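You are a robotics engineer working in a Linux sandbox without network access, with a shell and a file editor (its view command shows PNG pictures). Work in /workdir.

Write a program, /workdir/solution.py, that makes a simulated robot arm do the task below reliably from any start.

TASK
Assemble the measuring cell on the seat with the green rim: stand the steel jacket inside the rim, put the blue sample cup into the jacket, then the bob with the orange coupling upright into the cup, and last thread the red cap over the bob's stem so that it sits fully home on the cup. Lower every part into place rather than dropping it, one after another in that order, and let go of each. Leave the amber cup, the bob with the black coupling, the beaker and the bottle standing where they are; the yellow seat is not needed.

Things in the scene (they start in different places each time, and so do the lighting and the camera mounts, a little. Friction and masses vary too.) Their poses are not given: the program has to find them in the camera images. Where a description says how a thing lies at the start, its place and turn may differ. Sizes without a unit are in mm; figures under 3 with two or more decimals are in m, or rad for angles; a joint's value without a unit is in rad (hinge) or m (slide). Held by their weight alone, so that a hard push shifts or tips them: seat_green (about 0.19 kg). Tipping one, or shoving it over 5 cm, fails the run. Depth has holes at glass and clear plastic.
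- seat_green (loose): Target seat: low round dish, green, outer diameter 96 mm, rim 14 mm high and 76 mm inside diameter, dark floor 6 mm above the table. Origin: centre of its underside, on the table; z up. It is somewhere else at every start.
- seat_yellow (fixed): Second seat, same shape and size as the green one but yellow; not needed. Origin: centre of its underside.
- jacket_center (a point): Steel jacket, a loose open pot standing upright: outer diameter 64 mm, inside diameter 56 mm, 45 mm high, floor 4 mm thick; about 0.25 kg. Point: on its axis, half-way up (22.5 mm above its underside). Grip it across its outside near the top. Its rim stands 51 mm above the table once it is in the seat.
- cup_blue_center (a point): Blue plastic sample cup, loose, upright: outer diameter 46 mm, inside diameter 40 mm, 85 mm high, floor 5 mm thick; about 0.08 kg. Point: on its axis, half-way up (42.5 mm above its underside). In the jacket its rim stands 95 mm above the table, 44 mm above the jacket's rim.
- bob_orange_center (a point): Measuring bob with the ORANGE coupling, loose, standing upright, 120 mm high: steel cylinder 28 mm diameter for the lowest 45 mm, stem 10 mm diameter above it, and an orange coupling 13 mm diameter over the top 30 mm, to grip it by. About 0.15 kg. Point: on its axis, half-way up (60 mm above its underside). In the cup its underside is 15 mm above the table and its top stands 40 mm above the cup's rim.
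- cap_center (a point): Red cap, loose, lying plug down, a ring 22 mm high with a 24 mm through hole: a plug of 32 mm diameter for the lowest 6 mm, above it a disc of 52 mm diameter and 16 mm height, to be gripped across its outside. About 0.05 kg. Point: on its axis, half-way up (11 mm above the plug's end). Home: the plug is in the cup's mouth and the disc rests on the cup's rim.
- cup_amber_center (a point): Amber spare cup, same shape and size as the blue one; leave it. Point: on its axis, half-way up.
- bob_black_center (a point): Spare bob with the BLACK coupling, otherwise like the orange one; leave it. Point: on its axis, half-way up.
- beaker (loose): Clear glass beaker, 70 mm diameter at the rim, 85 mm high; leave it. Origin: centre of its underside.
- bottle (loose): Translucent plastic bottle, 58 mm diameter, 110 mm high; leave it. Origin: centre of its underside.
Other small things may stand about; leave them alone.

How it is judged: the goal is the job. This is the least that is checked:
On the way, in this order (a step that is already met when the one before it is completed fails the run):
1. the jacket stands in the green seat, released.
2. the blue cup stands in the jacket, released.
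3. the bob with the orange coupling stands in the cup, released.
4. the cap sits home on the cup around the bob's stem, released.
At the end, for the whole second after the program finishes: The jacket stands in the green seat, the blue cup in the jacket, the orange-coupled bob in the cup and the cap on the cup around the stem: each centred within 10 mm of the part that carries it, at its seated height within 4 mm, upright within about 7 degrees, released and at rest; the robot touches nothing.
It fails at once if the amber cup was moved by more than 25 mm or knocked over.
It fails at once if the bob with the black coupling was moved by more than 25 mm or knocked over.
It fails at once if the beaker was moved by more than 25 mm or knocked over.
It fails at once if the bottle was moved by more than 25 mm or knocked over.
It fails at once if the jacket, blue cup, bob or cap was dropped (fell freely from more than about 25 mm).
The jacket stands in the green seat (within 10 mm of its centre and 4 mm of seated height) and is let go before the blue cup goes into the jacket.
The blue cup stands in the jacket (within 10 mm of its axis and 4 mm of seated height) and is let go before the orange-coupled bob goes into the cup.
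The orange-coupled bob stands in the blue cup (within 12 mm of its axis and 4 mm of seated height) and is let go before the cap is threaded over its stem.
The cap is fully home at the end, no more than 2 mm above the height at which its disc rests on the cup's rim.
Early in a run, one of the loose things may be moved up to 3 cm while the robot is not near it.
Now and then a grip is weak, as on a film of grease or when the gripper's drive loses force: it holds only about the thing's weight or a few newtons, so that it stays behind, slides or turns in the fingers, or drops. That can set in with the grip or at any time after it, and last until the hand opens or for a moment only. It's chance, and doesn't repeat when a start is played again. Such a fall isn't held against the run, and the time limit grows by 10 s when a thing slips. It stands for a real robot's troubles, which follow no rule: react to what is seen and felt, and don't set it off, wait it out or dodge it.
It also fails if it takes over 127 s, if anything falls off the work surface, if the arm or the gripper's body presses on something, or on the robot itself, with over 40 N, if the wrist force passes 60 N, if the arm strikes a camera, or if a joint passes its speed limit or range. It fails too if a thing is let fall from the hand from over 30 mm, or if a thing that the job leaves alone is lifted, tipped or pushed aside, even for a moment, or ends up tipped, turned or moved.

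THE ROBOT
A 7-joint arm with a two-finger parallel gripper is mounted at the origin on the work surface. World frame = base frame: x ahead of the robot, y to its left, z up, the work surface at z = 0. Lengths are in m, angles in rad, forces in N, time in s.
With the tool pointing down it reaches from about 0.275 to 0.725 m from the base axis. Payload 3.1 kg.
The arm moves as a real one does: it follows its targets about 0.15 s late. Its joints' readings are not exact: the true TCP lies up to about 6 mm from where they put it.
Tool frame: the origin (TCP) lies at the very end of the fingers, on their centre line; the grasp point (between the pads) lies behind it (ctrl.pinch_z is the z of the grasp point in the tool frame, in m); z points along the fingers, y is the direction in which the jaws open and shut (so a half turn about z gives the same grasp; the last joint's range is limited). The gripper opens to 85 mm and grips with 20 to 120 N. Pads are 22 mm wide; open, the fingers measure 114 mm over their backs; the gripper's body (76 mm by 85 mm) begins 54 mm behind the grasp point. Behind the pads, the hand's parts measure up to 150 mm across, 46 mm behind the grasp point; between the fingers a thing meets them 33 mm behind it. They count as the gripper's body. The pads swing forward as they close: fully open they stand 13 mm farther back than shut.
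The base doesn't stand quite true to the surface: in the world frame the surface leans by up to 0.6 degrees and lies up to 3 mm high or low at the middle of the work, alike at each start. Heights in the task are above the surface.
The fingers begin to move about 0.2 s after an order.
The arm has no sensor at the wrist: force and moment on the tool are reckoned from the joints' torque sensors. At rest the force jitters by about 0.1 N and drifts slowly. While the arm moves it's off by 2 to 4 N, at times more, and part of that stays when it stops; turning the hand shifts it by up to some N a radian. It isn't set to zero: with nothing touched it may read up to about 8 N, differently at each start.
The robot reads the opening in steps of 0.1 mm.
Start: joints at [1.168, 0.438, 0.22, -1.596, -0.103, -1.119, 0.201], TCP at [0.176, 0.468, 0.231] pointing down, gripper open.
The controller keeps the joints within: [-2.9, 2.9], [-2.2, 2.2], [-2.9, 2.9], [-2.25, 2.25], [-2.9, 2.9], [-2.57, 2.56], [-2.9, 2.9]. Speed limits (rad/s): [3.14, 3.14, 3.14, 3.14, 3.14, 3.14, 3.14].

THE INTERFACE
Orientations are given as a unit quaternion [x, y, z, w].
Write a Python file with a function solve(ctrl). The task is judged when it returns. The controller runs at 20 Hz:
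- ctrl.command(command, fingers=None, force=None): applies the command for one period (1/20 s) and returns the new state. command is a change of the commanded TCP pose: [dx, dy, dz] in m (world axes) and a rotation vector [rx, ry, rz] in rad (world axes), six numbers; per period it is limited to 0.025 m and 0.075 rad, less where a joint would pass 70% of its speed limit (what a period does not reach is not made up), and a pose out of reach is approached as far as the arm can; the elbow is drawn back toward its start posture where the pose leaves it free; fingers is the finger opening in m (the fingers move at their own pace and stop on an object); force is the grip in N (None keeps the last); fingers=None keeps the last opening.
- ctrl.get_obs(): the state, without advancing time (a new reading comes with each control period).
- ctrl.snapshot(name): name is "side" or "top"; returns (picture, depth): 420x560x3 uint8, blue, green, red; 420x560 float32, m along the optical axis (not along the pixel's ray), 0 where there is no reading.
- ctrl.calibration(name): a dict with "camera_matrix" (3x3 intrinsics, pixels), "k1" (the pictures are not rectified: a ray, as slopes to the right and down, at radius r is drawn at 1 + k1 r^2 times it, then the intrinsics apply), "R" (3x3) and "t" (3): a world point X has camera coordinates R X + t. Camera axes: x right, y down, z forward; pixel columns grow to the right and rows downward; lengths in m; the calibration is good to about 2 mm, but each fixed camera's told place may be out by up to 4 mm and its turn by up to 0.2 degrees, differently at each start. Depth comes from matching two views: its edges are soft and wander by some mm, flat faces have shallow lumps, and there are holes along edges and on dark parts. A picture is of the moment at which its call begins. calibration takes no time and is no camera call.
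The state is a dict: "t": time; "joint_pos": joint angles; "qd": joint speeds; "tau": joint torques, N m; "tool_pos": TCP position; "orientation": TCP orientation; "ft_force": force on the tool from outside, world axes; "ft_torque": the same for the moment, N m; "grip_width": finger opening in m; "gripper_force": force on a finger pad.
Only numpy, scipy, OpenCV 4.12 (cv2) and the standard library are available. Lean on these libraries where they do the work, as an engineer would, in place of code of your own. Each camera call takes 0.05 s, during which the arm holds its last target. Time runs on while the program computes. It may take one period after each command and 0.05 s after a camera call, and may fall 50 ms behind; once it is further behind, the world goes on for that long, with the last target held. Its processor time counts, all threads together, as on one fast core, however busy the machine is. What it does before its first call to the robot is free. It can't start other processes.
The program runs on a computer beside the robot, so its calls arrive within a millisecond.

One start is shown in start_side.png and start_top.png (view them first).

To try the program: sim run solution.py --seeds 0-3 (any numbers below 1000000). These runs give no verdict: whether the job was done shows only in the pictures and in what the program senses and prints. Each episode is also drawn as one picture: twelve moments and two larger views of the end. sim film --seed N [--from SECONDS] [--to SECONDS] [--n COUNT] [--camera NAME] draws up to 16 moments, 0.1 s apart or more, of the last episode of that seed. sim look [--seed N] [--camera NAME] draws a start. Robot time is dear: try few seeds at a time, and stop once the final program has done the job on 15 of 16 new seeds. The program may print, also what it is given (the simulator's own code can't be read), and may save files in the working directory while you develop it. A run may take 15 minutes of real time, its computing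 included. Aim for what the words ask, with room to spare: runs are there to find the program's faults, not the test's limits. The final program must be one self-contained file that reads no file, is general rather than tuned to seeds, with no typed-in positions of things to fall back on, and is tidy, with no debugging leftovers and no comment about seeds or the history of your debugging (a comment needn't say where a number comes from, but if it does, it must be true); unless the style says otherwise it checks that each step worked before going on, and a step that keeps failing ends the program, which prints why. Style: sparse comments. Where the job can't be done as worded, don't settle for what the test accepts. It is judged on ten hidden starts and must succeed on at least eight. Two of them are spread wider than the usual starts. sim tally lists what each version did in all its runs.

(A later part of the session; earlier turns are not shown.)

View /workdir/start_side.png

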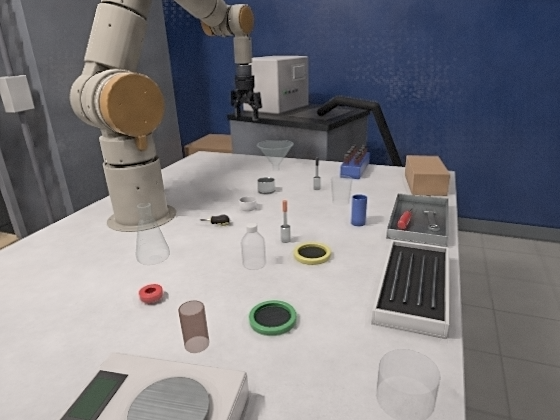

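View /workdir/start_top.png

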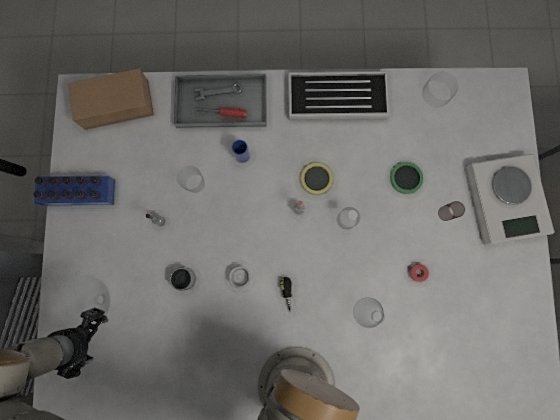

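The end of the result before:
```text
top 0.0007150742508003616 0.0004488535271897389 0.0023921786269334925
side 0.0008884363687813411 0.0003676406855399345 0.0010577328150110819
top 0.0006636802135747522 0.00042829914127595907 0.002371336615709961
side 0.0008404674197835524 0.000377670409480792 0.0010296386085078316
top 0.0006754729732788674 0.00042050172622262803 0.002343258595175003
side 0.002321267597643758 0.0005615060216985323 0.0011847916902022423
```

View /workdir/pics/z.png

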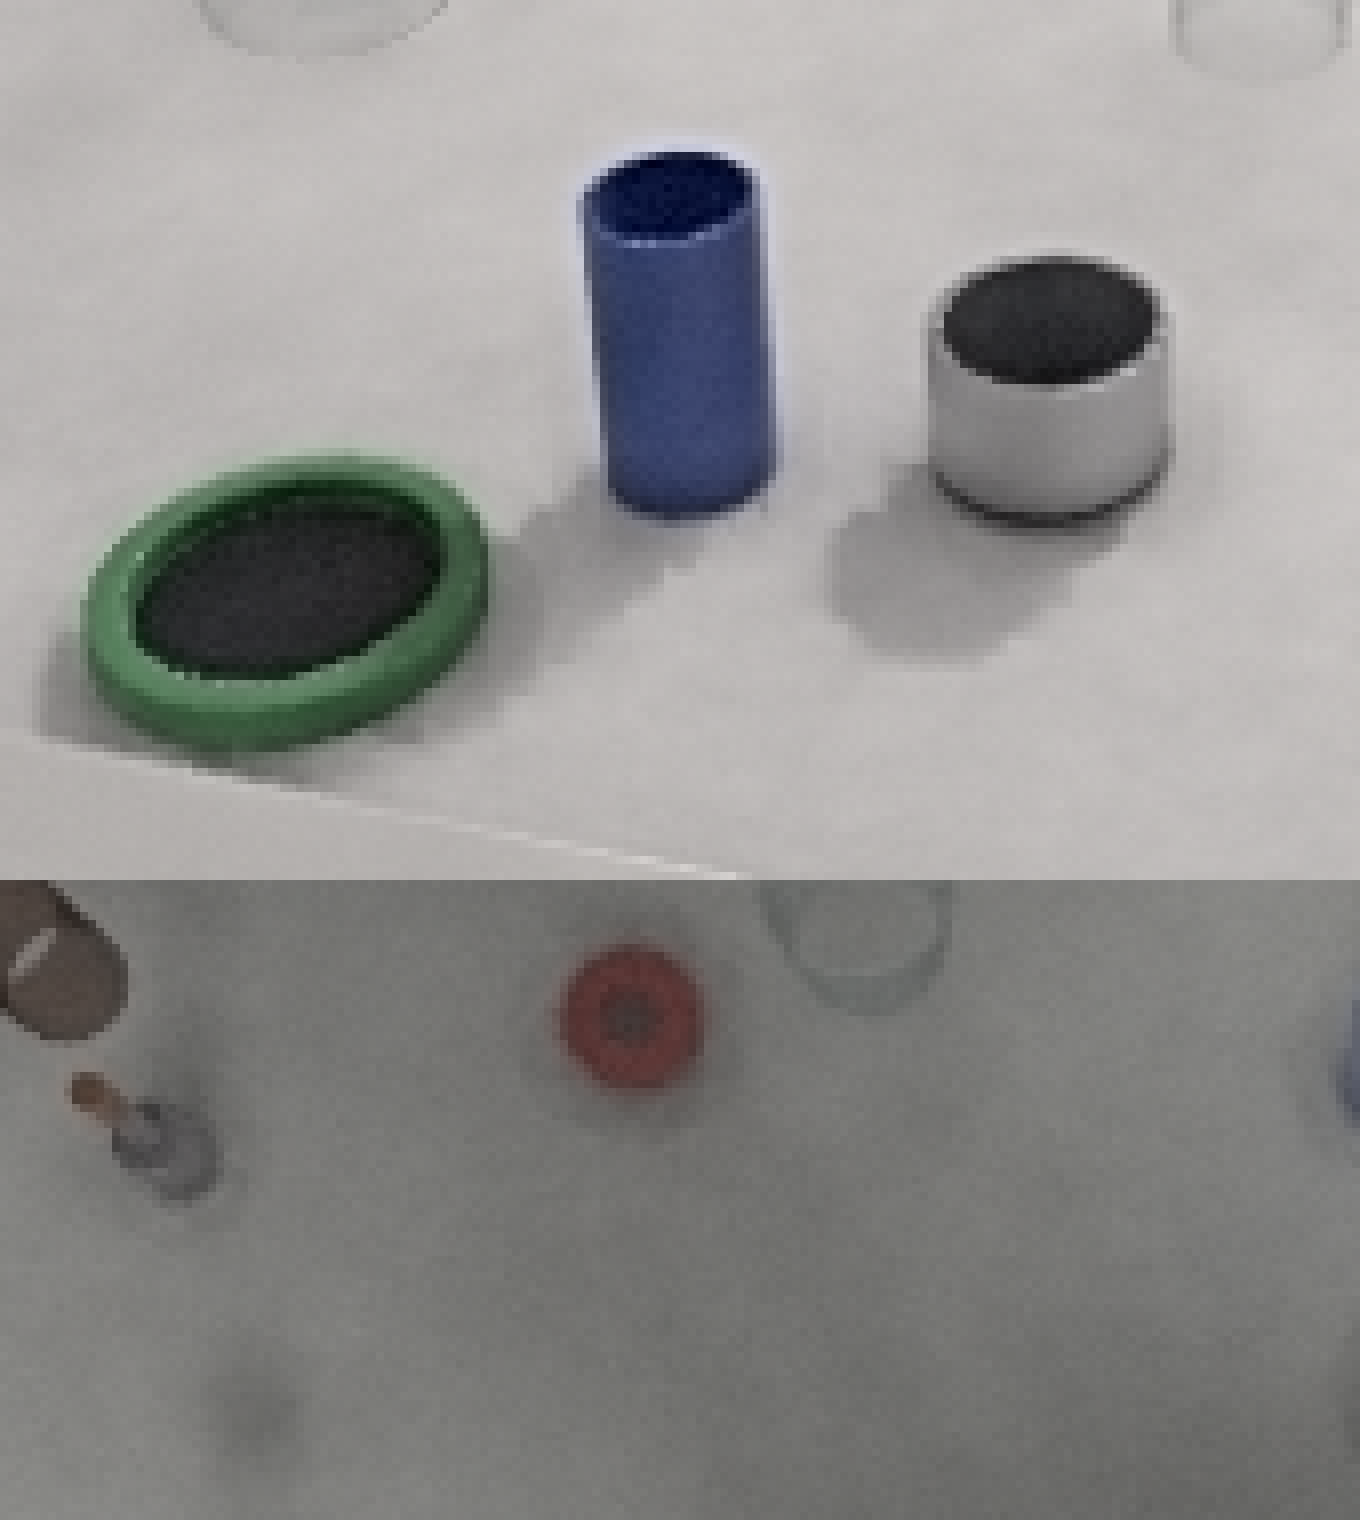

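```bash
cd /workdir; cat > vis.py <<'E'
from dataclasses import dataclass

import cv2
import numpy as np
from scipy.optimize import least_squares
from scipy.spatial.transform import Rotation

MM = 1e-3
UP = np.array([0.0, 0.0, 1.0])
REACH = (0.24, 0.78)


@dataclass(frozen=True)
class Part:
    """Sizes in mm. walls: (radius, from z, to z) of outer cylinders; mouth: (radius, z) of the opening."""
    name: str
    walls: tuple
    mouth: tuple
    crown: tuple
    tint: tuple
    floor: float = 0.0

    @property
    def height(self):
        return self.walls[-1][2] * MM


SEAT = Part("green seat", ((48, 0, 14),), (38, 14), (43, 14), (55, 85))
JACKET = Part("jacket", ((32, 0, 45),), (28, 45), (30, 45), None)
CUP = Part("blue cup", ((23, 0, 85),), (20, 85), (21.5, 85), (102, 128))
BOB = Part("bob", ((14, 0, 45), (5, 45, 90), (6.5, 90, 120)), None, (2, 120), (5, 19))
CAP = Part("cap", ((26, 6, 22),), (12, 22), (19, 22), (-9, 5))
PARTS = (SEAT, JACKET, CUP, BOB, CAP)


def sample(image, px):
    px = np.asarray(px, np.float32)
    flat = px.reshape(-1, px.shape[-2], 2) if px.ndim > 1 else px.reshape(1, 1, 2)
    out = cv2.remap(image, flat, None, cv2.INTER_LINEAR, borderMode=cv2.BORDER_REPLICATE)
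    return out.reshape(px.shape[:-1] + image.shape[2:])


def circle(radius, z, angles):
    return np.c_[radius * np.cos(angles), radius * np.sin(angles), np.full(len(angles), z)] * MM


class Camera:
    def __init__(self, calibration, shape=(420, 560)):
        self.K = np.array(calibration["camera_matrix"], float)
        self.k1 = calibration["k1"]
        self.R = np.array(calibration["R"], float)
        self.centre = -self.R.T @ np.array(calibration["t"], float)
        grid = np.mgrid[:shape[0], :shape[1]][::-1].reshape(2, -1).T.astype(float)
        slopes = cv2.undistortPoints(grid[:, None], self.K, np.array([self.k1, 0, 0, 0]))
        self.rays = np.dstack([slopes.reshape(*shape, 2), np.ones(shape)]).astype(np.float32)

    def range(self, points):
        return (points - self.centre) @ self.R[2]

    def project(self, points):
        local = (points - self.centre) @ self.R.T
        slope = local[..., :2] / local[..., 2:]
        slope = slope * (1 + self.k1 * (slope ** 2).sum(-1, keepdims=True))
        return slope * self.K[[0, 1], [0, 1]] + self.K[:2, 2]

    def jacobian(self, point):
        return (self.project(point + MM * np.eye(3)) - self.project(point)).T / MM

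    def at_height(self, px, z):
        ray = sample(self.rays, px) @ self.R
        return self.centre + ray * (z - self.centre[2]) / ray[..., 2:]


class View:
    """One or more averaged frames from a camera."""

    def __init__(self, camera, frames):
        self.camera = camera
        self.image = sum(f[0].astype(np.float32) for f in frames) / len(frames)
        hits = sum((f[1] > 0).astype(np.float32) for f in frames)
        self.depth = sum(f[1] for f in frames) / np.maximum(hits, 1)
        self.valid = hits > 0

    def cloud(self):
        cam = self.camera
        matrix = np.c_[cam.R.T, cam.centre]
        return cv2.transform(cam.rays * self.depth[..., None], matrix)

    def tinted(self, part):
        hue, saturation, value = cv2.split(cv2.cvtColor(self.image.astype(np.uint8), cv2.COLOR_BGR2HSV))
        low, high = part.tint
        return ((hue.astype(np.int16) - low) % 180 <= high - low) & (saturation > 60) & (value > 20)


def outline(part, base, camera):
    """Points on the edges that a camera sees of an upright part, their outward steps, and edge labels."""
    toward = camera.centre - base
    facing = np.arctan2(toward[1], toward[0])
    distance = np.hypot(*toward[:2])
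    edges = []

    def arc(radius, z, start, stop, label):
        angles = np.linspace(start, stop, max(3, int(radius * (stop - start) / 3)))
        points = circle(radius, z, angles)
        edges.append((points, circle(radius, z, angles + 0.01) - points, label))

    for i, (radius, low, high) in enumerate(part.walls):
        half = np.arccos(min(1.0, radius * MM / distance))
        arc(radius - 0.5, high - 0.5, facing + half, facing + 2 * np.pi - half, 0)
        if i == 0:
            arc(radius - 0.5, low + 0.5, facing - half, facing + half, 0)
        count = int((high - low) * distance / np.linalg.norm(toward) / 2.5)
        for sign in (-1, 1):
            foot = circle(radius, 0, np.array([facing + sign * half]))
            points = foot + np.linspace(low, high, count + 2)[1:-1, None] * UP * MM
            edges.append((points, np.tile(sign * UP * MM, (count, 1)), 0))
    if part.mouth:
        arc(*part.mouth, 0, 2 * np.pi, 1)
    points = np.vstack([e[0] for e in edges]) + base
    steps = np.vstack([e[1] for e in edges])
    labels = np.concatenate([np.full(len(e[0]), e[2]) for e in edges])
    px = camera.project(points)
    along = camera.project(points + steps) - px
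    normals = along[:, ::-1] * [-1, 1] / np.linalg.norm(along, axis=1, keepdims=True)
    return points, px, normals, labels


@dataclass
class Fit:
    px: np.ndarray
    info: np.ndarray
    support: float


def fit_outline(view, part, base, search, visible=None):
    """Where the part's base point appears in the view, searching up to `search` m around `base`."""
    camera = view.camera
    points, px, normals, labels = outline(part, base, camera)
    if visible is not None:
        keep = visible(points)
        px, normals, labels = px[keep], normals[keep], labels[keep]

    def contrast(at):
        step = sample(view.image, at + 0.7 * normals) - sample(view.image, at - 0.7 * normals)
        grey = step.mean(-1, keepdims=True)
        return np.sqrt(grey[..., 0] ** 2 + 2 * ((step - grey) ** 2).sum(-1))

    span = search * camera.K[0, 0] / camera.range(base)
    ticks = np.arange(-round(span / 0.7), round(span / 0.7) + 1) * 0.7
    shifts = np.stack(np.meshgrid(ticks, ticks), -1).reshape(-1, 2)
    strength = contrast(px + shifts[:, None])
    shift = shifts[(strength / (strength + 25)).sum(1).argmax()]

    offsets = np.linspace(-1.5, 1.5, 13)
    design = np.c_[normals, labels == 0, labels == 1]
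    prior = np.diag([0.01, 0.01, 4, 4])
    for _ in range(3):
        profile = contrast(px + shift + offsets[:, None, None] * normals)
        peak = profile.max(0)
        crest = np.maximum(profile - 0.6 * peak, 0) + 1e-6
        found = offsets @ crest / crest.sum(0)
        trust = peak / (peak + 15) * (peak > 5) * (np.abs(offsets[profile.argmax(0)]) < 1.4)
        weight = trust
        for _ in range(4):
            normal = design.T @ (design * weight[:, None]) + prior
            solution = np.linalg.solve(normal, design.T @ (weight * found))
            miss = found - design @ solution
            weight = trust / (1 + (miss / 0.4) ** 2)
        shift = shift + solution[:2]
    covariance = np.linalg.inv(normal)[:2, :2] * 0.6 ** 2 + np.eye(2) * 0.15 ** 2
    support = np.mean((trust > 0) & (np.abs(miss) < 0.6))
    return Fit(camera.project(base) + shift, np.linalg.inv(covariance), support)


def candidates(view, part, cloud):
    """Rough places where the part might stand, from colour or from the height of its rim."""
    height = np.where(view.valid, cloud[..., 2], 0)
    radius = np.hypot(cloud[..., 0], cloud[..., 1])
    area = (radius > REACH[0] - 0.03) & (radius < REACH[1] + 0.03) & (cloud[..., 0] > 0) & (height < 0.16)
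    area = (area & (height > -0.02)) | ~view.valid
    if part is JACKET:
        mask = area & (height > 0.018) & (height < 0.07)
        ring = np.zeros((31, 31), np.float32)
        size = view.camera.K[0, 0] * part.crown[0] * MM / view.camera.centre[2]
        distance = np.hypot(*np.mgrid[-15:16, -15:16])
        for band, gain in ((np.abs(distance - size) < 1.2, 1), (distance < size - 4, -0.5), (np.abs(distance - size - 4) < 0.8, -0.5)):
            ring[band] = gain / band.sum()
        score = cv2.filter2D(np.clip(height, 0, 0.05) * area, -1, ring)
        rows, cols = np.nonzero((score > 0.010) & (score == cv2.dilate(score, np.ones((15, 15)))))
        spots, z = np.c_[cols, rows], 0.04
    else:
        mask = view.tinted(part) & area
        count, _, stats, centres = cv2.connectedComponentsWithStats(mask.astype(np.uint8))
        least, most = (5, 90) if part is BOB else (60, 700)
        size = stats[:, cv2.CC_STAT_AREA]
        spots = centres[(size >= least) & (size <= most)]
        z = {CUP: 0.055, BOB: 0.108}.get(part, 0.8 * part.height)
    if not len(spots):
        return []
    places = view.camera.at_height(spots, z) * [1, 1, 0]
    return [p for p in places if REACH[0] < np.hypot(*p[:2]) < REACH[1]]


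def refine(view, part, base, search=0.009):
    fit = fit_outline(view, part, base, search)
    return view.camera.at_height(fit.px, base[2]).astype(float), fit
E
cat > t1.py <<'E'
import pickle,glob,time
from vis import *
D=[pickle.load(open(f,'rb')) for f in sorted(glob.glob('data/c*.pkl'))]
def level(v):
    P=v.cloud()[::4,::4];m=v.valid[::4,::4]&(abs(P[...,2])<.015)&(P[...,0]>.2)&(P[...,0]<.7)&(abs(P[...,1])<.5)
    Q=P[m].astype(float)
    for tol in(.006,.004,.004):
        A=np.c_[Q[:,:2],np.ones(len(Q))];w=np.linalg.lstsq(A,Q[:,2],rcond=None)[0];Q=Q[abs(A@w-Q[:,2])<tol]
    r=Rotation.from_rotvec([-w[1],w[0],0]).as_matrix()
    c=v.camera;c.centre=r@(c.centre-UP*w[2]);c.R=c.R@r.T
rows=[]
for k,d in enumerate(D):
    V={n:View(Camera(d[n+'_cal']),d[n]) for n in('top','side')}
    for v in V.values():level(v)
    top=V['top'];cl=top.cloud();row=[]
    for p in PARTS:
        t=time.time();best=None
        for c in candidates(top,p,cl):
            b,f=refine(top,p,c)
            px=top.camera.project(b+circle(*p.crown,np.linspace(0,6.28,24))).round().astype(int)
            h=cl[px[:,1],px[:,0],2][top.valid[px[:,1],px[:,0]]]
            b2,f2=refine(V['side'],p,b,.012)
            g=lambda r,z:sample(top.image,top.camera.project(b+circle(r,z,np.linspace(0,6.28,24)))).mean()
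            print(k,p.name,(b[:2]*1e3).round(1),((c-b)[:2]*1e3).round(),'sup %.2f %.2f'%(f.support,f2.support),'h',(np.percentile(h,[20,50,80])*1e3).round(),'side-top',((b2-b)[:2]*1e3).round(1),'%.2f'%(g(15,45)/g(45,0)) if p is JACKET else '','%.0fms'%((time.time()-t)*1e3))
            if best is None or f.support>best[0]:best=(f.support,b,b2)
        for v,b in((top,best[1]),(V['side'],best[2])):
            px=outline(p,b,v.camera)[1];c=px.mean(0).round().astype(int)-28
            im=cv2.resize(v.image[c[1]:c[1]+56,c[0]:c[0]+56].astype('u1'),None,fx=3.5,fy=3.5,interpolation=cv2.INTER_CUBIC)
            for q in (px-c+.5)*3.5-.5:im[min(195,max(0,round(q[1]))),min(195,max(0,round(q[0])))]=(0,255,255)
            row.append(im)
    rows.append(np.hstack(row))
cv2.imwrite('pics/z.png',np.vstack(rows))
E
python3 t1.py
```

View /workdir/pics/z.png

```text
0 green seat [ 321.1 -279.5] [-4. -1.] sup 0.91 0.89 h [11. 13. 14.] side-top [3.6 2.3]  17ms
0 jacket [657.  97.] [ 4. -6.] sup 0.19 0.23 h [-1.  1. 36.] side-top [-3.5 -1. ] 0.92 18ms
0 jacket [ 571.2 -174.4] [ 0. -9.] sup 0.37 0.33 h [-0.  1. 37.] side-top [-9.8 15.9] 0.80 24ms
0 jacket [503.  -70.4] [-1. -2.] sup 0.67 0.75 h [25. 32. 35.] side-top [4.9 1. ] 0.22 29ms
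0 jacket [ 432.9 -646.4] [ 0. 10.] sup 0.30 0.16 h [46. 49. 51.] side-top [  3.8 -14.9] 0.35 37ms
0 jacket [304.9 149. ] [-2.  2.] sup 0.53 0.47 h [ 3.  7. 18.] side-top [ 11.9 -17.2] 0.95 41ms
0 blue cup [552.8 566.2] [ -7. -10.] sup 0.48 0.48 h [51. 69. 81.] side-top [ -7.4 -15. ]  8ms
0 blue cup [466. 326.] [2. 4.] sup 0.84 0.97 h [48. 60. 67.] side-top [4.8 0.8]  13ms
0 bob [ 576.4 -157.4] [ 1. -1.] sup 0.73 0.84 h [110. 116. 119.] side-top [4.9 1.7]  9ms
0 bob [451.2 146.5] [-1. -4.] sup 0.34 0.20 h [ 4.  8. 16.] side-top [ 7.9 -0.8]  13ms
0 cap [490.7 159.1] [-1. -1.] sup 0.95 0.88 h [21. 23. 24.] side-top [3.7 2. ]  8ms
1 green seat [ 512.4 -390.4] [-0. -1.] sup 0.87 0.72 h [12. 14. 15.] side-top [ 1.2 -1.7]  11ms
1 jacket [ 754.5 -144.3] [0. 4.] sup 0.23 0.23 h [ 1. 26. 36.] side-top [ 4.8 11.6] 0.96 17ms
1 jacket [564.  466.2] [11.  7.] sup 0.27 0.28 h [-1.  2. 38.] side-top [-4.7  4.3] 0.95 22ms
1 jacket [550.9 531.4] [11. -3.] sup 0.39 0.38 h [ 1. 35. 50.] side-top [ 7.8 26.8] 0.55 26ms
1 jacket [529.  482.5] [ 1. 11.] sup 0.23 0.24 h [-1.  0. 29.] side-top [ -0.5 -33.3] 0.99 31ms
1 jacket [ 428.4 -624.6] [  4. -10.] sup 0.33 0.23 h [48. 50. 51.] side-top [-2.1  7.2] 0.36 40ms
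1 jacket [ 380.7 -654. ] [3. 6.] sup 0.19 0.12 h [-2.  1. 49.] side-top [-0.4 16.2] 1.13 49ms
1 jacket [358.2 225.3] [-1. -2.] sup 0.69 0.92 h [28. 33. 35.] side-top [-0.1 -3.2] 0.29 54ms
1 jacket [ 354.6 -273.5] [-0.  0.] sup 0.34 0.27 h [-0. 28. 54.] side-top [-17.1  17.3] 0.34 60ms
1 blue cup [ 359.9 -267.7] [-1. -1.] sup 0.79 0.94 h [37. 47. 54.] side-top [ 0.4 -2.1]  11ms
1 bob [ 462.8 -167.2] [ 1. -2.] sup 0.81 0.83 h [ 91. 114. 116.] side-top [ 0.8 -3.3]  8ms
1 cap [ 545.8 -140. ] [-0. -1.] sup 0.91 0.90 h [21. 22. 23.] side-top [ 0.1 -1.3]  8ms
2 green seat [ 392.  -394.3] [-0.  2.] sup 0.97 0.54 h [12. 13. 14.] side-top [  7.8 -14.7]  11ms
2 jacket [643.2 292. ] [-1.  5.] sup 0.16 0.33 h [ 1.  3. 41.] side-top [ 17.9 -26. ] 0.97 15ms
2 jacket [426.4 264.3] [ 0. -2.] sup 0.66 0.95 h [30. 34. 37.] side-top [ 2.6 -5. ] 0.29 19ms
2 jacket [ 432.5 -643.8] [ 1. 11.] sup 0.35 0.20 h [48. 51. 52.] side-top [-3.5 12.8] 0.34 27ms
2 jacket [ 381.7 -650.3] [3. 4.] sup 0.20 0.11 h [-1.  1. 50.] side-top [-1.3 13.5] 1.18 36ms
2 jacket [305.5 159. ] [-2.  1.] sup 0.49 0.59 h [ 3.  9. 17.] side-top [ 10.  -25.5] 0.87 41ms
2 blue cup [ 477.3 -192.4] [ 0. -0.] sup 0.81 0.96 h [42. 50. 64.] side-top [ 1.2 -5.5]  10ms
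2 bob [440.5  54.6] [ 1. -1.] sup 0.87 0.98 h [107. 109. 120.] side-top [ 1.3 -5.1]  8ms
2 cap [ 487.4 -315.5] [-1.  1.] sup 1.00 0.98 h [18. 20. 21.] side-top [ 0.8 -6. ]  7ms
3 green seat [ 387.7 -457.2] [-2. -1.] sup 0.86 0.94 h [12. 14. 15.] side-top [4.2 0.8]  12ms
3 jacket [693.9 197.3] [ 6. -8.] sup 0.19 0.21 h [-3. -0. 29.] side-top [5.2 5.4] 0.93 15ms
3 jacket [671.9 227.1] [4. 8.] sup 0.22 0.21 h [-0.  1. 42.] side-top [-13.8  -6.9] 1.00 20ms
3 jacket [620.5 202.7] [ 9. -4.] sup 0.29 0.26 h [-0.  2. 16.] side-top [ 1.4 19.1] 1.00 24ms
3 jacket [ 532.5 -327.7] [0. 1.] sup 0.69 0.85 h [33. 36. 39.] side-top [ 3.8 -0.6] 0.15 31ms
3 jacket [ 445.9 -377.1] [6. 1.] sup 0.34 0.23 h [ 1. 25. 52.] side-top [-11.9  14.8] 0.32 37ms
3 jacket [ 436.1 -643.8] [-1.  9.] sup 0.25 0.19 h [49. 51. 53.] side-top [ 0.2 12.4] 0.32 45ms
3 jacket [ 384.8 -663.9] [ 2. 12.] sup 0.19 0.10 h [-1.  1. 50.] side-top [-7.6 -4.5] 1.11 54ms
3 blue cup [540.2 545.2] [ 8. -6.] sup 0.45 0.44 h [49. 52. 55.] side-top [11.8 -0.3]  9ms
3 blue cup [ 446.3 -368.6] [-0.  2.] sup 0.88 0.96 h [56. 65. 71.] side-top [3.6 1.3]  14ms
3 bob [675.3 208.7] [1. 1.] sup 0.75 0.84 h [108. 117. 117.] side-top [  5.6 -12.1]  8ms
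Traceback (most recent call last):
  File "/workdir/t1.py", line 24, in <module>
    print(k,p.name,(b[:2]*1e3).round(1),((c-b)[:2]*1e3).round(),'sup %.2f %.2f'%(f.support,f2.support),'h',(np.percentile(h,[20,50,80])*1e3).round(),'side-top',((b2-b)[:2]*1e3).round(1),'%.2f'%(g(15,45)/g(45,0)) if p is JACKET else '','%.0fms'%((time.time()-t)*1e3))
                                                                                                            ~~~~~~~~~~~~~^^^^^^^^^^^^^^
IndexError: index -1 is out of bounds for axis 0 with size 0
```

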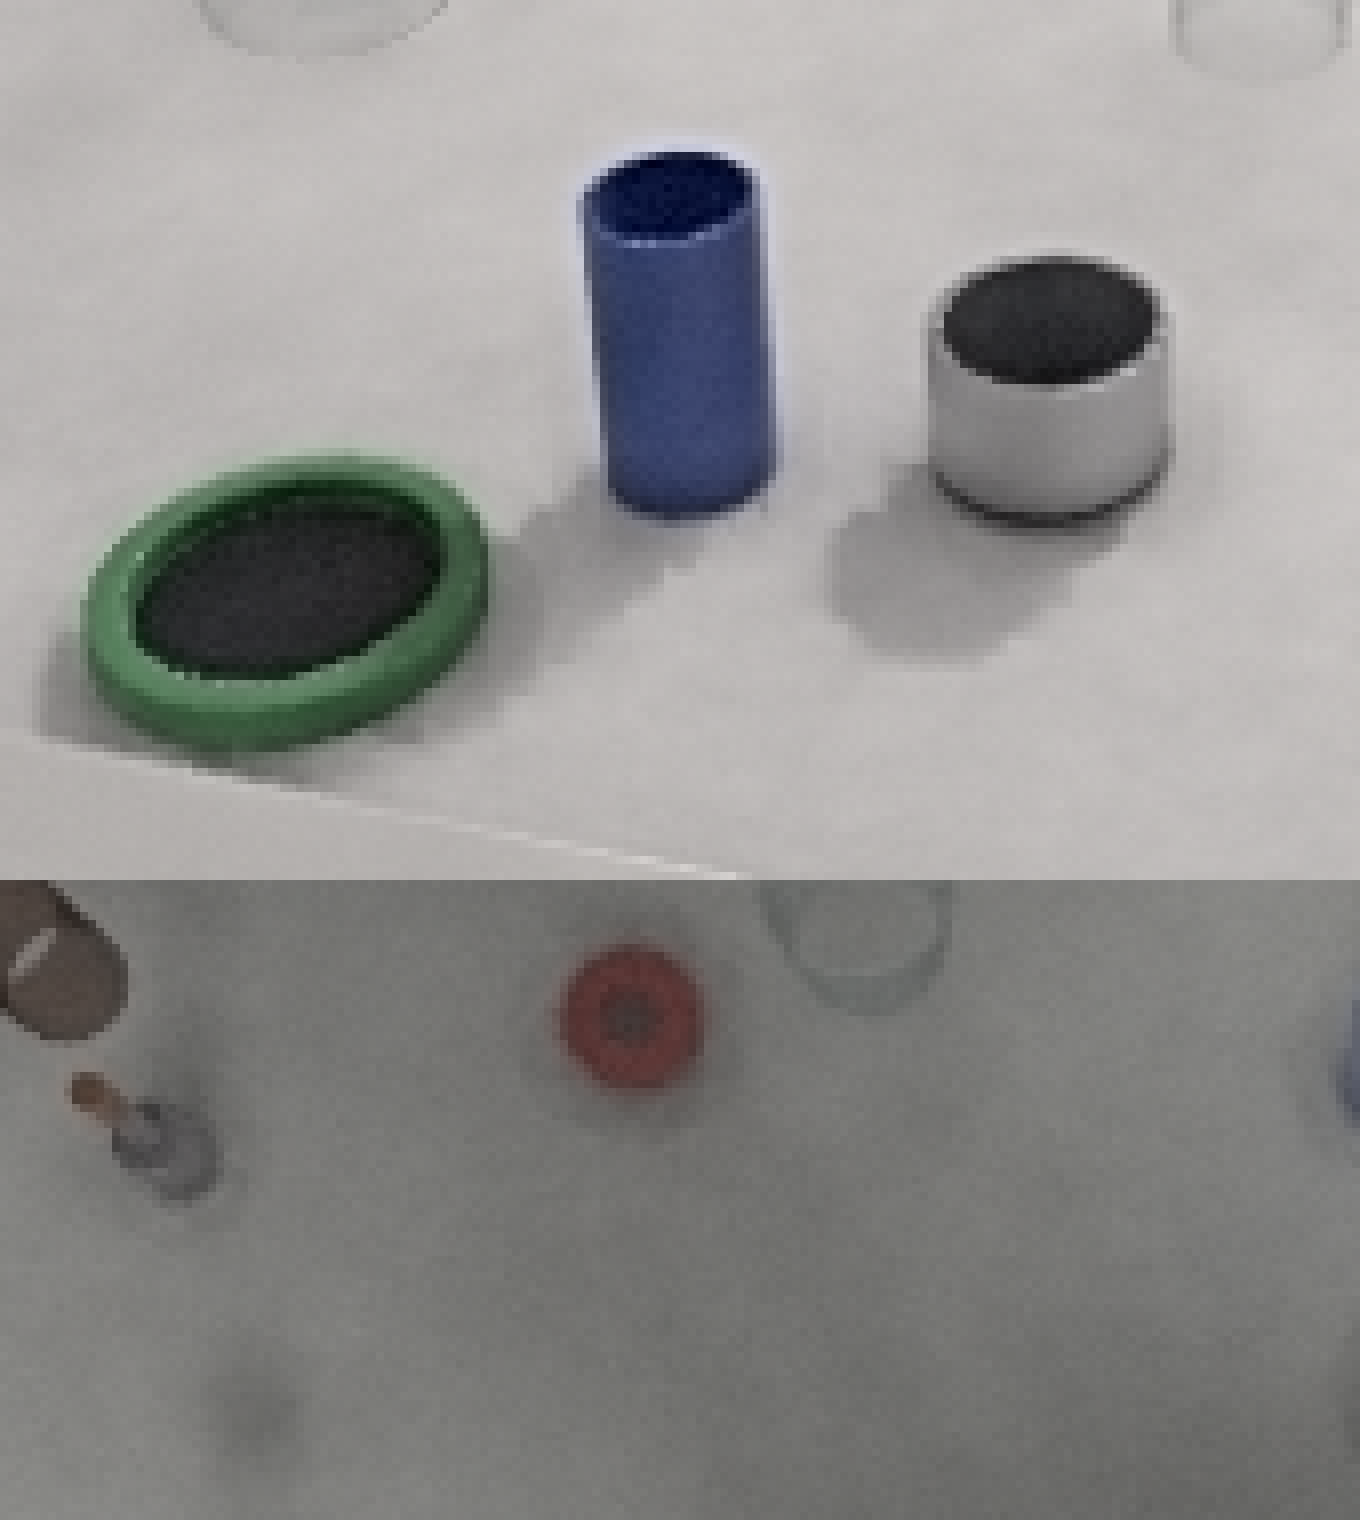

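```bash
cd /workdir; sed -i 's/h=cl\[px\[:,1\],px\[:,0\],2\]\[top.valid\[px\[:,1\],px\[:,0\]\]\]/h=(cl[...,2]*top.valid)[px[:,1],px[:,0]]/; s/^            print(k/            if f.support>.44:print(k/' t1.py; python3 t1.py | grep -v '^[012] '
```

View /workdir/pics/z.png

```text
3 green seat [ 387.7 -457.2] [-2. -1.] sup 0.86 0.94 h [12. 14. 15.] side-top [4.2 0.8]  12ms
3 jacket [ 532.5 -327.7] [0. 1.] sup 0.69 0.85 h [33. 36. 39.] side-top [ 3.8 -0.6] 0.15 29ms
3 blue cup [540.2 545.2] [ 8. -6.] sup 0.45 0.44 h [49. 52. 55.] side-top [11.8 -0.3]  8ms
3 blue cup [ 446.3 -368.6] [-0.  2.] sup 0.88 0.96 h [56. 65. 71.] side-top [3.6 1.3]  13ms
3 bob [675.3 208.7] [1. 1.] sup 0.75 0.84 h [108. 117. 117.] side-top [  5.6 -12.1]  8ms
3 cap [532.1 136.2] [-1. -1.] sup 0.91 0.85 h [19. 21. 24.] side-top [ 3.8 -1.8]  7ms
4 green seat [ 413.3 -370. ] [ 0. -0.] sup 0.92 0.94 h [12. 13. 15.] side-top [ 1.4 -3.4]  12ms
4 jacket [326.8 327.9] [-0.  1.] sup 0.69 0.95 h [30. 34. 37.] side-top [-0.3 -3.2] 0.32 32ms
4 blue cup [ 599.1 -276.8] [-1.  1.] sup 0.88 0.96 h [52. 65. 70.] side-top [ 1.1 -2.2]  9ms
4 bob [558.1 376.2] [1. 1.] sup 0.75 0.79 h [112. 117. 118.] side-top [-1.7 -3.4]  7ms
4 cap [692.9  79.7] [-1. -1.] sup 0.93 0.90 h [19. 21. 22.] side-top [-0.4 -1.6]  7ms
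5 green seat [ 591.8 -265.2] [ 1. -3.] sup 0.84 0.89 h [11. 13. 14.] side-top [ 1.9 -2. ]  11ms
5 jacket [695.5  48.9] [-2. -1.] sup 0.79 0.88 h [32. 34. 37.] side-top [ 2.3 -0.8] 0.24 16ms
5 jacket [300.2 152.3] [3. 3.] sup 0.48 0.46 h [ 0.  9. 19.] side-top [ 17.3 -18.1] 0.98 53ms
5 blue cup [ 472.9 -184.1] [ 3. -4.] sup 0.80 0.91 h [53. 57. 67.] side-top [ 1.2 -1.9]  8ms
5 bob [394.1 184.3] [1. 1.] sup 0.70 0.81 h [110. 116. 121.] side-top [ 0.7 -3.1]  7ms
5 cap [ 510.1 -428.2] [0. 1.] sup 0.91 0.98 h [20. 21. 23.] side-top [ 1.5 -2.1]  8ms
Traceback (most recent call last):
  File "/workdir/t1.py", line 26, in <module>
    for v,b in((top,best[1]),(V['side'],best[2])):
                    ~~~~^^^
TypeError: 'NoneType' object is not subscriptable
```

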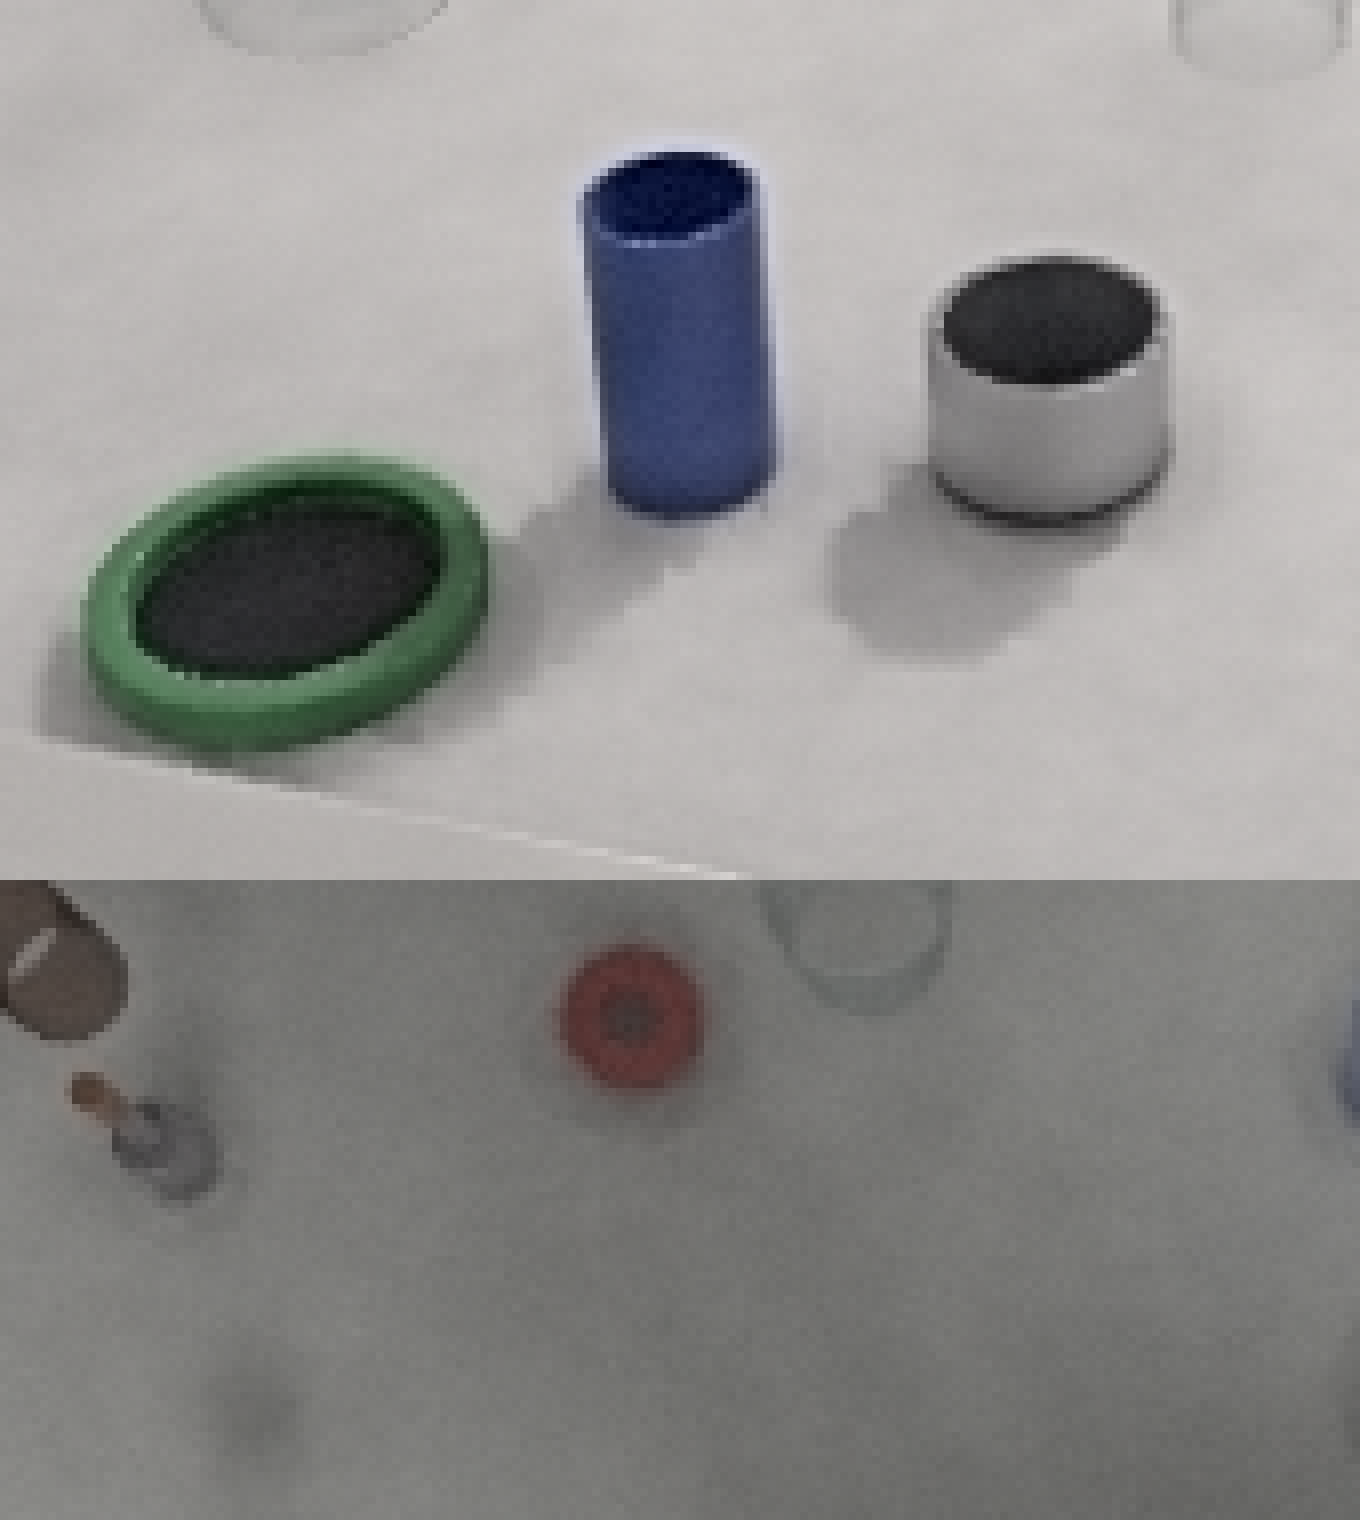

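```bash
cd /workdir; sed -i 's/saturation > 60/saturation > 45/; s/(60, 700)/(60, 1000)/' vis.py; python3 - <<'E'
s=open('t1.py').read()
s=s.replace("        for v,b in((top","""        if p.tint:
          for v in V.values():
            hsv=cv2.cvtColor(v.image.astype('u1'),cv2.COLOR_BGR2HSV).astype(int)
            px=v.camera.project(best[1]+circle(*p.crown,np.linspace(0,6.28,24))-UP*(.006 if p is BOB else 0)).round().astype(int)
            q=hsv[px[:,1],px[:,0]];q[:,0]=(q[:,0]+30)%180-30
            if v is top:print('HSV',p.name,k,np.percentile(q,[20,50,80],axis=0).T.round().tolist())
        for v,b in((top""")
open('t1.py','w').write(s)
E
python3 t1.py >o.txt; grep '^[67]' o.txt; grep HSV o.txt | sort
```

```text
6 green seat [ 552.3 -393.3] [-0.  2.] sup 0.87 0.98 h [13. 14. 15.] side-top [-1.3  4.9]  10ms
6 jacket [ 447.8 -109.6] [-0.  0.] sup 0.74 0.92 h [26. 31. 35.] side-top [0.3 5.2] 0.48 23ms
6 jacket [305.1 155.8] [-1. -3.] sup 0.45 0.54 h [ 2.  5. 12.] side-top [ 11.3 -15.5] 0.90 54ms
6 blue cup [540.2 556.8] [4. 0.] sup 0.44 0.36 h [47. 49. 52.] side-top [ 1.6 10.9]  7ms
6 blue cup [565.  -82.9] [ 2. -1.] sup 0.90 0.95 h [58. 66. 70.] side-top [-0.2  4.4]  11ms
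6 bob [523.6 364. ] [1. 1.] sup 0.76 0.96 h [100. 114. 116.] side-top [1.8 4.1]  9ms
6 cap [578.2 199.2] [-1. -0.] sup 1.00 0.85 h [21. 22. 23.] side-top [-0.2  4.2]  6ms
7 green seat [ 590.2 -236.7] [-3.  0.] sup 0.92 0.90 h [12. 13. 15.] side-top [-2.3  1.1]  9ms
7 jacket [630.3 300.3] [-2. -0.] sup 0.59 0.96 h [30. 35. 38.] side-top [-1.6  2. ] 0.27 15ms
7 blue cup [ 467.4 -362. ] [-1.  2.] sup 0.87 0.95 h [58. 69. 73.] side-top [-1.9  2.1]  8ms
7 bob [ 546.7 -102.3] [ 2. -1.] sup 0.86 0.88 h [105. 114. 116.] side-top [-0.7  0.5]  7ms
7 cap [459.5  60.6] [-2. -1.] sup 0.97 0.83 h [21. 22. 23.] side-top [-1.5 -0.1]  6ms
HSV blue cup 0 [[112.0, 113.0, 113.0], [49.0, 62.0, 73.0], [78.0, 85.0, 91.0]]
HSV blue cup 1 [[113.0, 113.0, 113.0], [56.0, 70.0, 83.0], [82.0, 88.0, 99.0]]
HSV blue cup 2 [[113.0, 113.0, 114.0], [58.0, 73.0, 98.0], [67.0, 84.0, 92.0]]
HSV blue cup 3 [[114.0, 114.0, 114.0], [59.0, 70.0, 99.0], [69.0, 75.0, 92.0]]
HSV blue cup 4 [[113.0, 113.0, 114.0], [57.0, 74.0, 101.0], [80.0, 89.0, 101.0]]
HSV blue cup 5 [[114.0, 114.0, 115.0], [54.0, 66.0, 77.0], [85.0, 97.0, 114.0]]
HSV blue cup 6 [[114.0, 114.0, 115.0], [41.0, 54.0, 58.0], [86.0, 94.0, 102.0]]
HSV blue cup 7 [[113.0, 114.0, 114.0], [55.0, 88.0, 99.0], [81.0, 88.0, 100.0]]
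HSV bob 0 [[10.0, 10.0, 11.0], [81.0, 84.0, 88.0], [112.0, 116.0, 116.0]]
HSV bob 1 [[10.0, 11.0, 11.0], [84.0, 84.0, 85.0], [119.0, 120.0, 121.0]]
HSV bob 2 [[9.0, 9.0, 9.0], [80.0, 84.0, 86.0], [100.0, 101.0, 102.0]]
HSV bob 3 [[9.0, 10.0, 10.0], [83.0, 84.0, 90.0], [102.0, 107.0, 115.0]]
HSV bob 4 [[9.0, 9.0, 9.0], [87.0, 88.0, 88.0], [117.0, 119.0, 119.0]]
HSV bob 5 [[8.0, 8.0, 8.0], [86.0, 90.0, 93.0], [111.0, 113.0, 113.0]]
HSV bob 6 [[10.0, 10.0, 11.0], [79.0, 87.0, 87.0], [79.0, 82.0, 85.0]]
HSV bob 7 [[10.0, 10.0, 10.0], [74.0, 77.0, 80.0], [113.0, 120.0, 124.0]]
HSV cap 0 [[1.0, 1.0, 1.0], [107.0, 110.0, 112.0], [109.0, 112.0, 114.0]]
HSV cap 1 [[1.0, 1.0, 1.0], [123.0, 124.0, 126.0], [104.0, 109.0, 109.0]]
HSV cap 2 [[0.0, 1.0, 1.0], [122.0, 125.0, 127.0], [88.0, 92.0, 96.0]]
HSV cap 3 [[1.0, 1.0, 1.0], [114.0, 117.0, 119.0], [96.0, 98.0, 99.0]]
HSV cap 4 [[1.0, 1.0, 1.0], [118.0, 121.0, 124.0], [100.0, 102.0, 104.0]]
HSV cap 5 [[0.0, 0.0, 0.0], [120.0, 125.0, 126.0], [109.0, 112.0, 115.0]]
HSV cap 6 [[1.0, 1.0, 2.0], [103.0, 106.0, 107.0], [85.0, 88.0, 92.0]]
HSV cap 7 [[0.0, 1.0, 1.0], [119.0, 121.0, 123.0], [110.0, 112.0, 113.0]]
HSV green seat 0 [[64.0, 65.0, 65.0], [68.0, 71.0, 72.0], [91.0, 94.0, 96.0]]
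HSV green seat 1 [[64.0, 65.0, 65.0], [67.0, 68.0, 70.0], [84.0, 86.0, 88.0]]
HSV green seat 2 [[64.0, 65.0, 66.0], [65.0, 66.0, 68.0], [77.0, 79.0, 81.0]]
HSV green seat 3 [[65.0, 65.0, 65.0], [69.0, 73.0, 76.0], [56.0, 69.0, 72.0]]
HSV green seat 4 [[65.0, 65.0, 65.0], [65.0, 68.0, 70.0], [84.0, 87.0, 90.0]]
HSV green seat 5 [[65.0, 65.0, 65.0], [59.0, 60.0, 61.0], [93.0, 96.0, 98.0]]
HSV green seat 6 [[63.0, 63.0, 63.0], [52.0, 53.0, 54.0], [96.0, 98.0, 102.0]]
HSV green seat 7 [[65.0, 65.0, 66.0], [59.0, 66.0, 66.0], [94.0, 96.0, 99.0]]
```

View /workdir/pics/z.png

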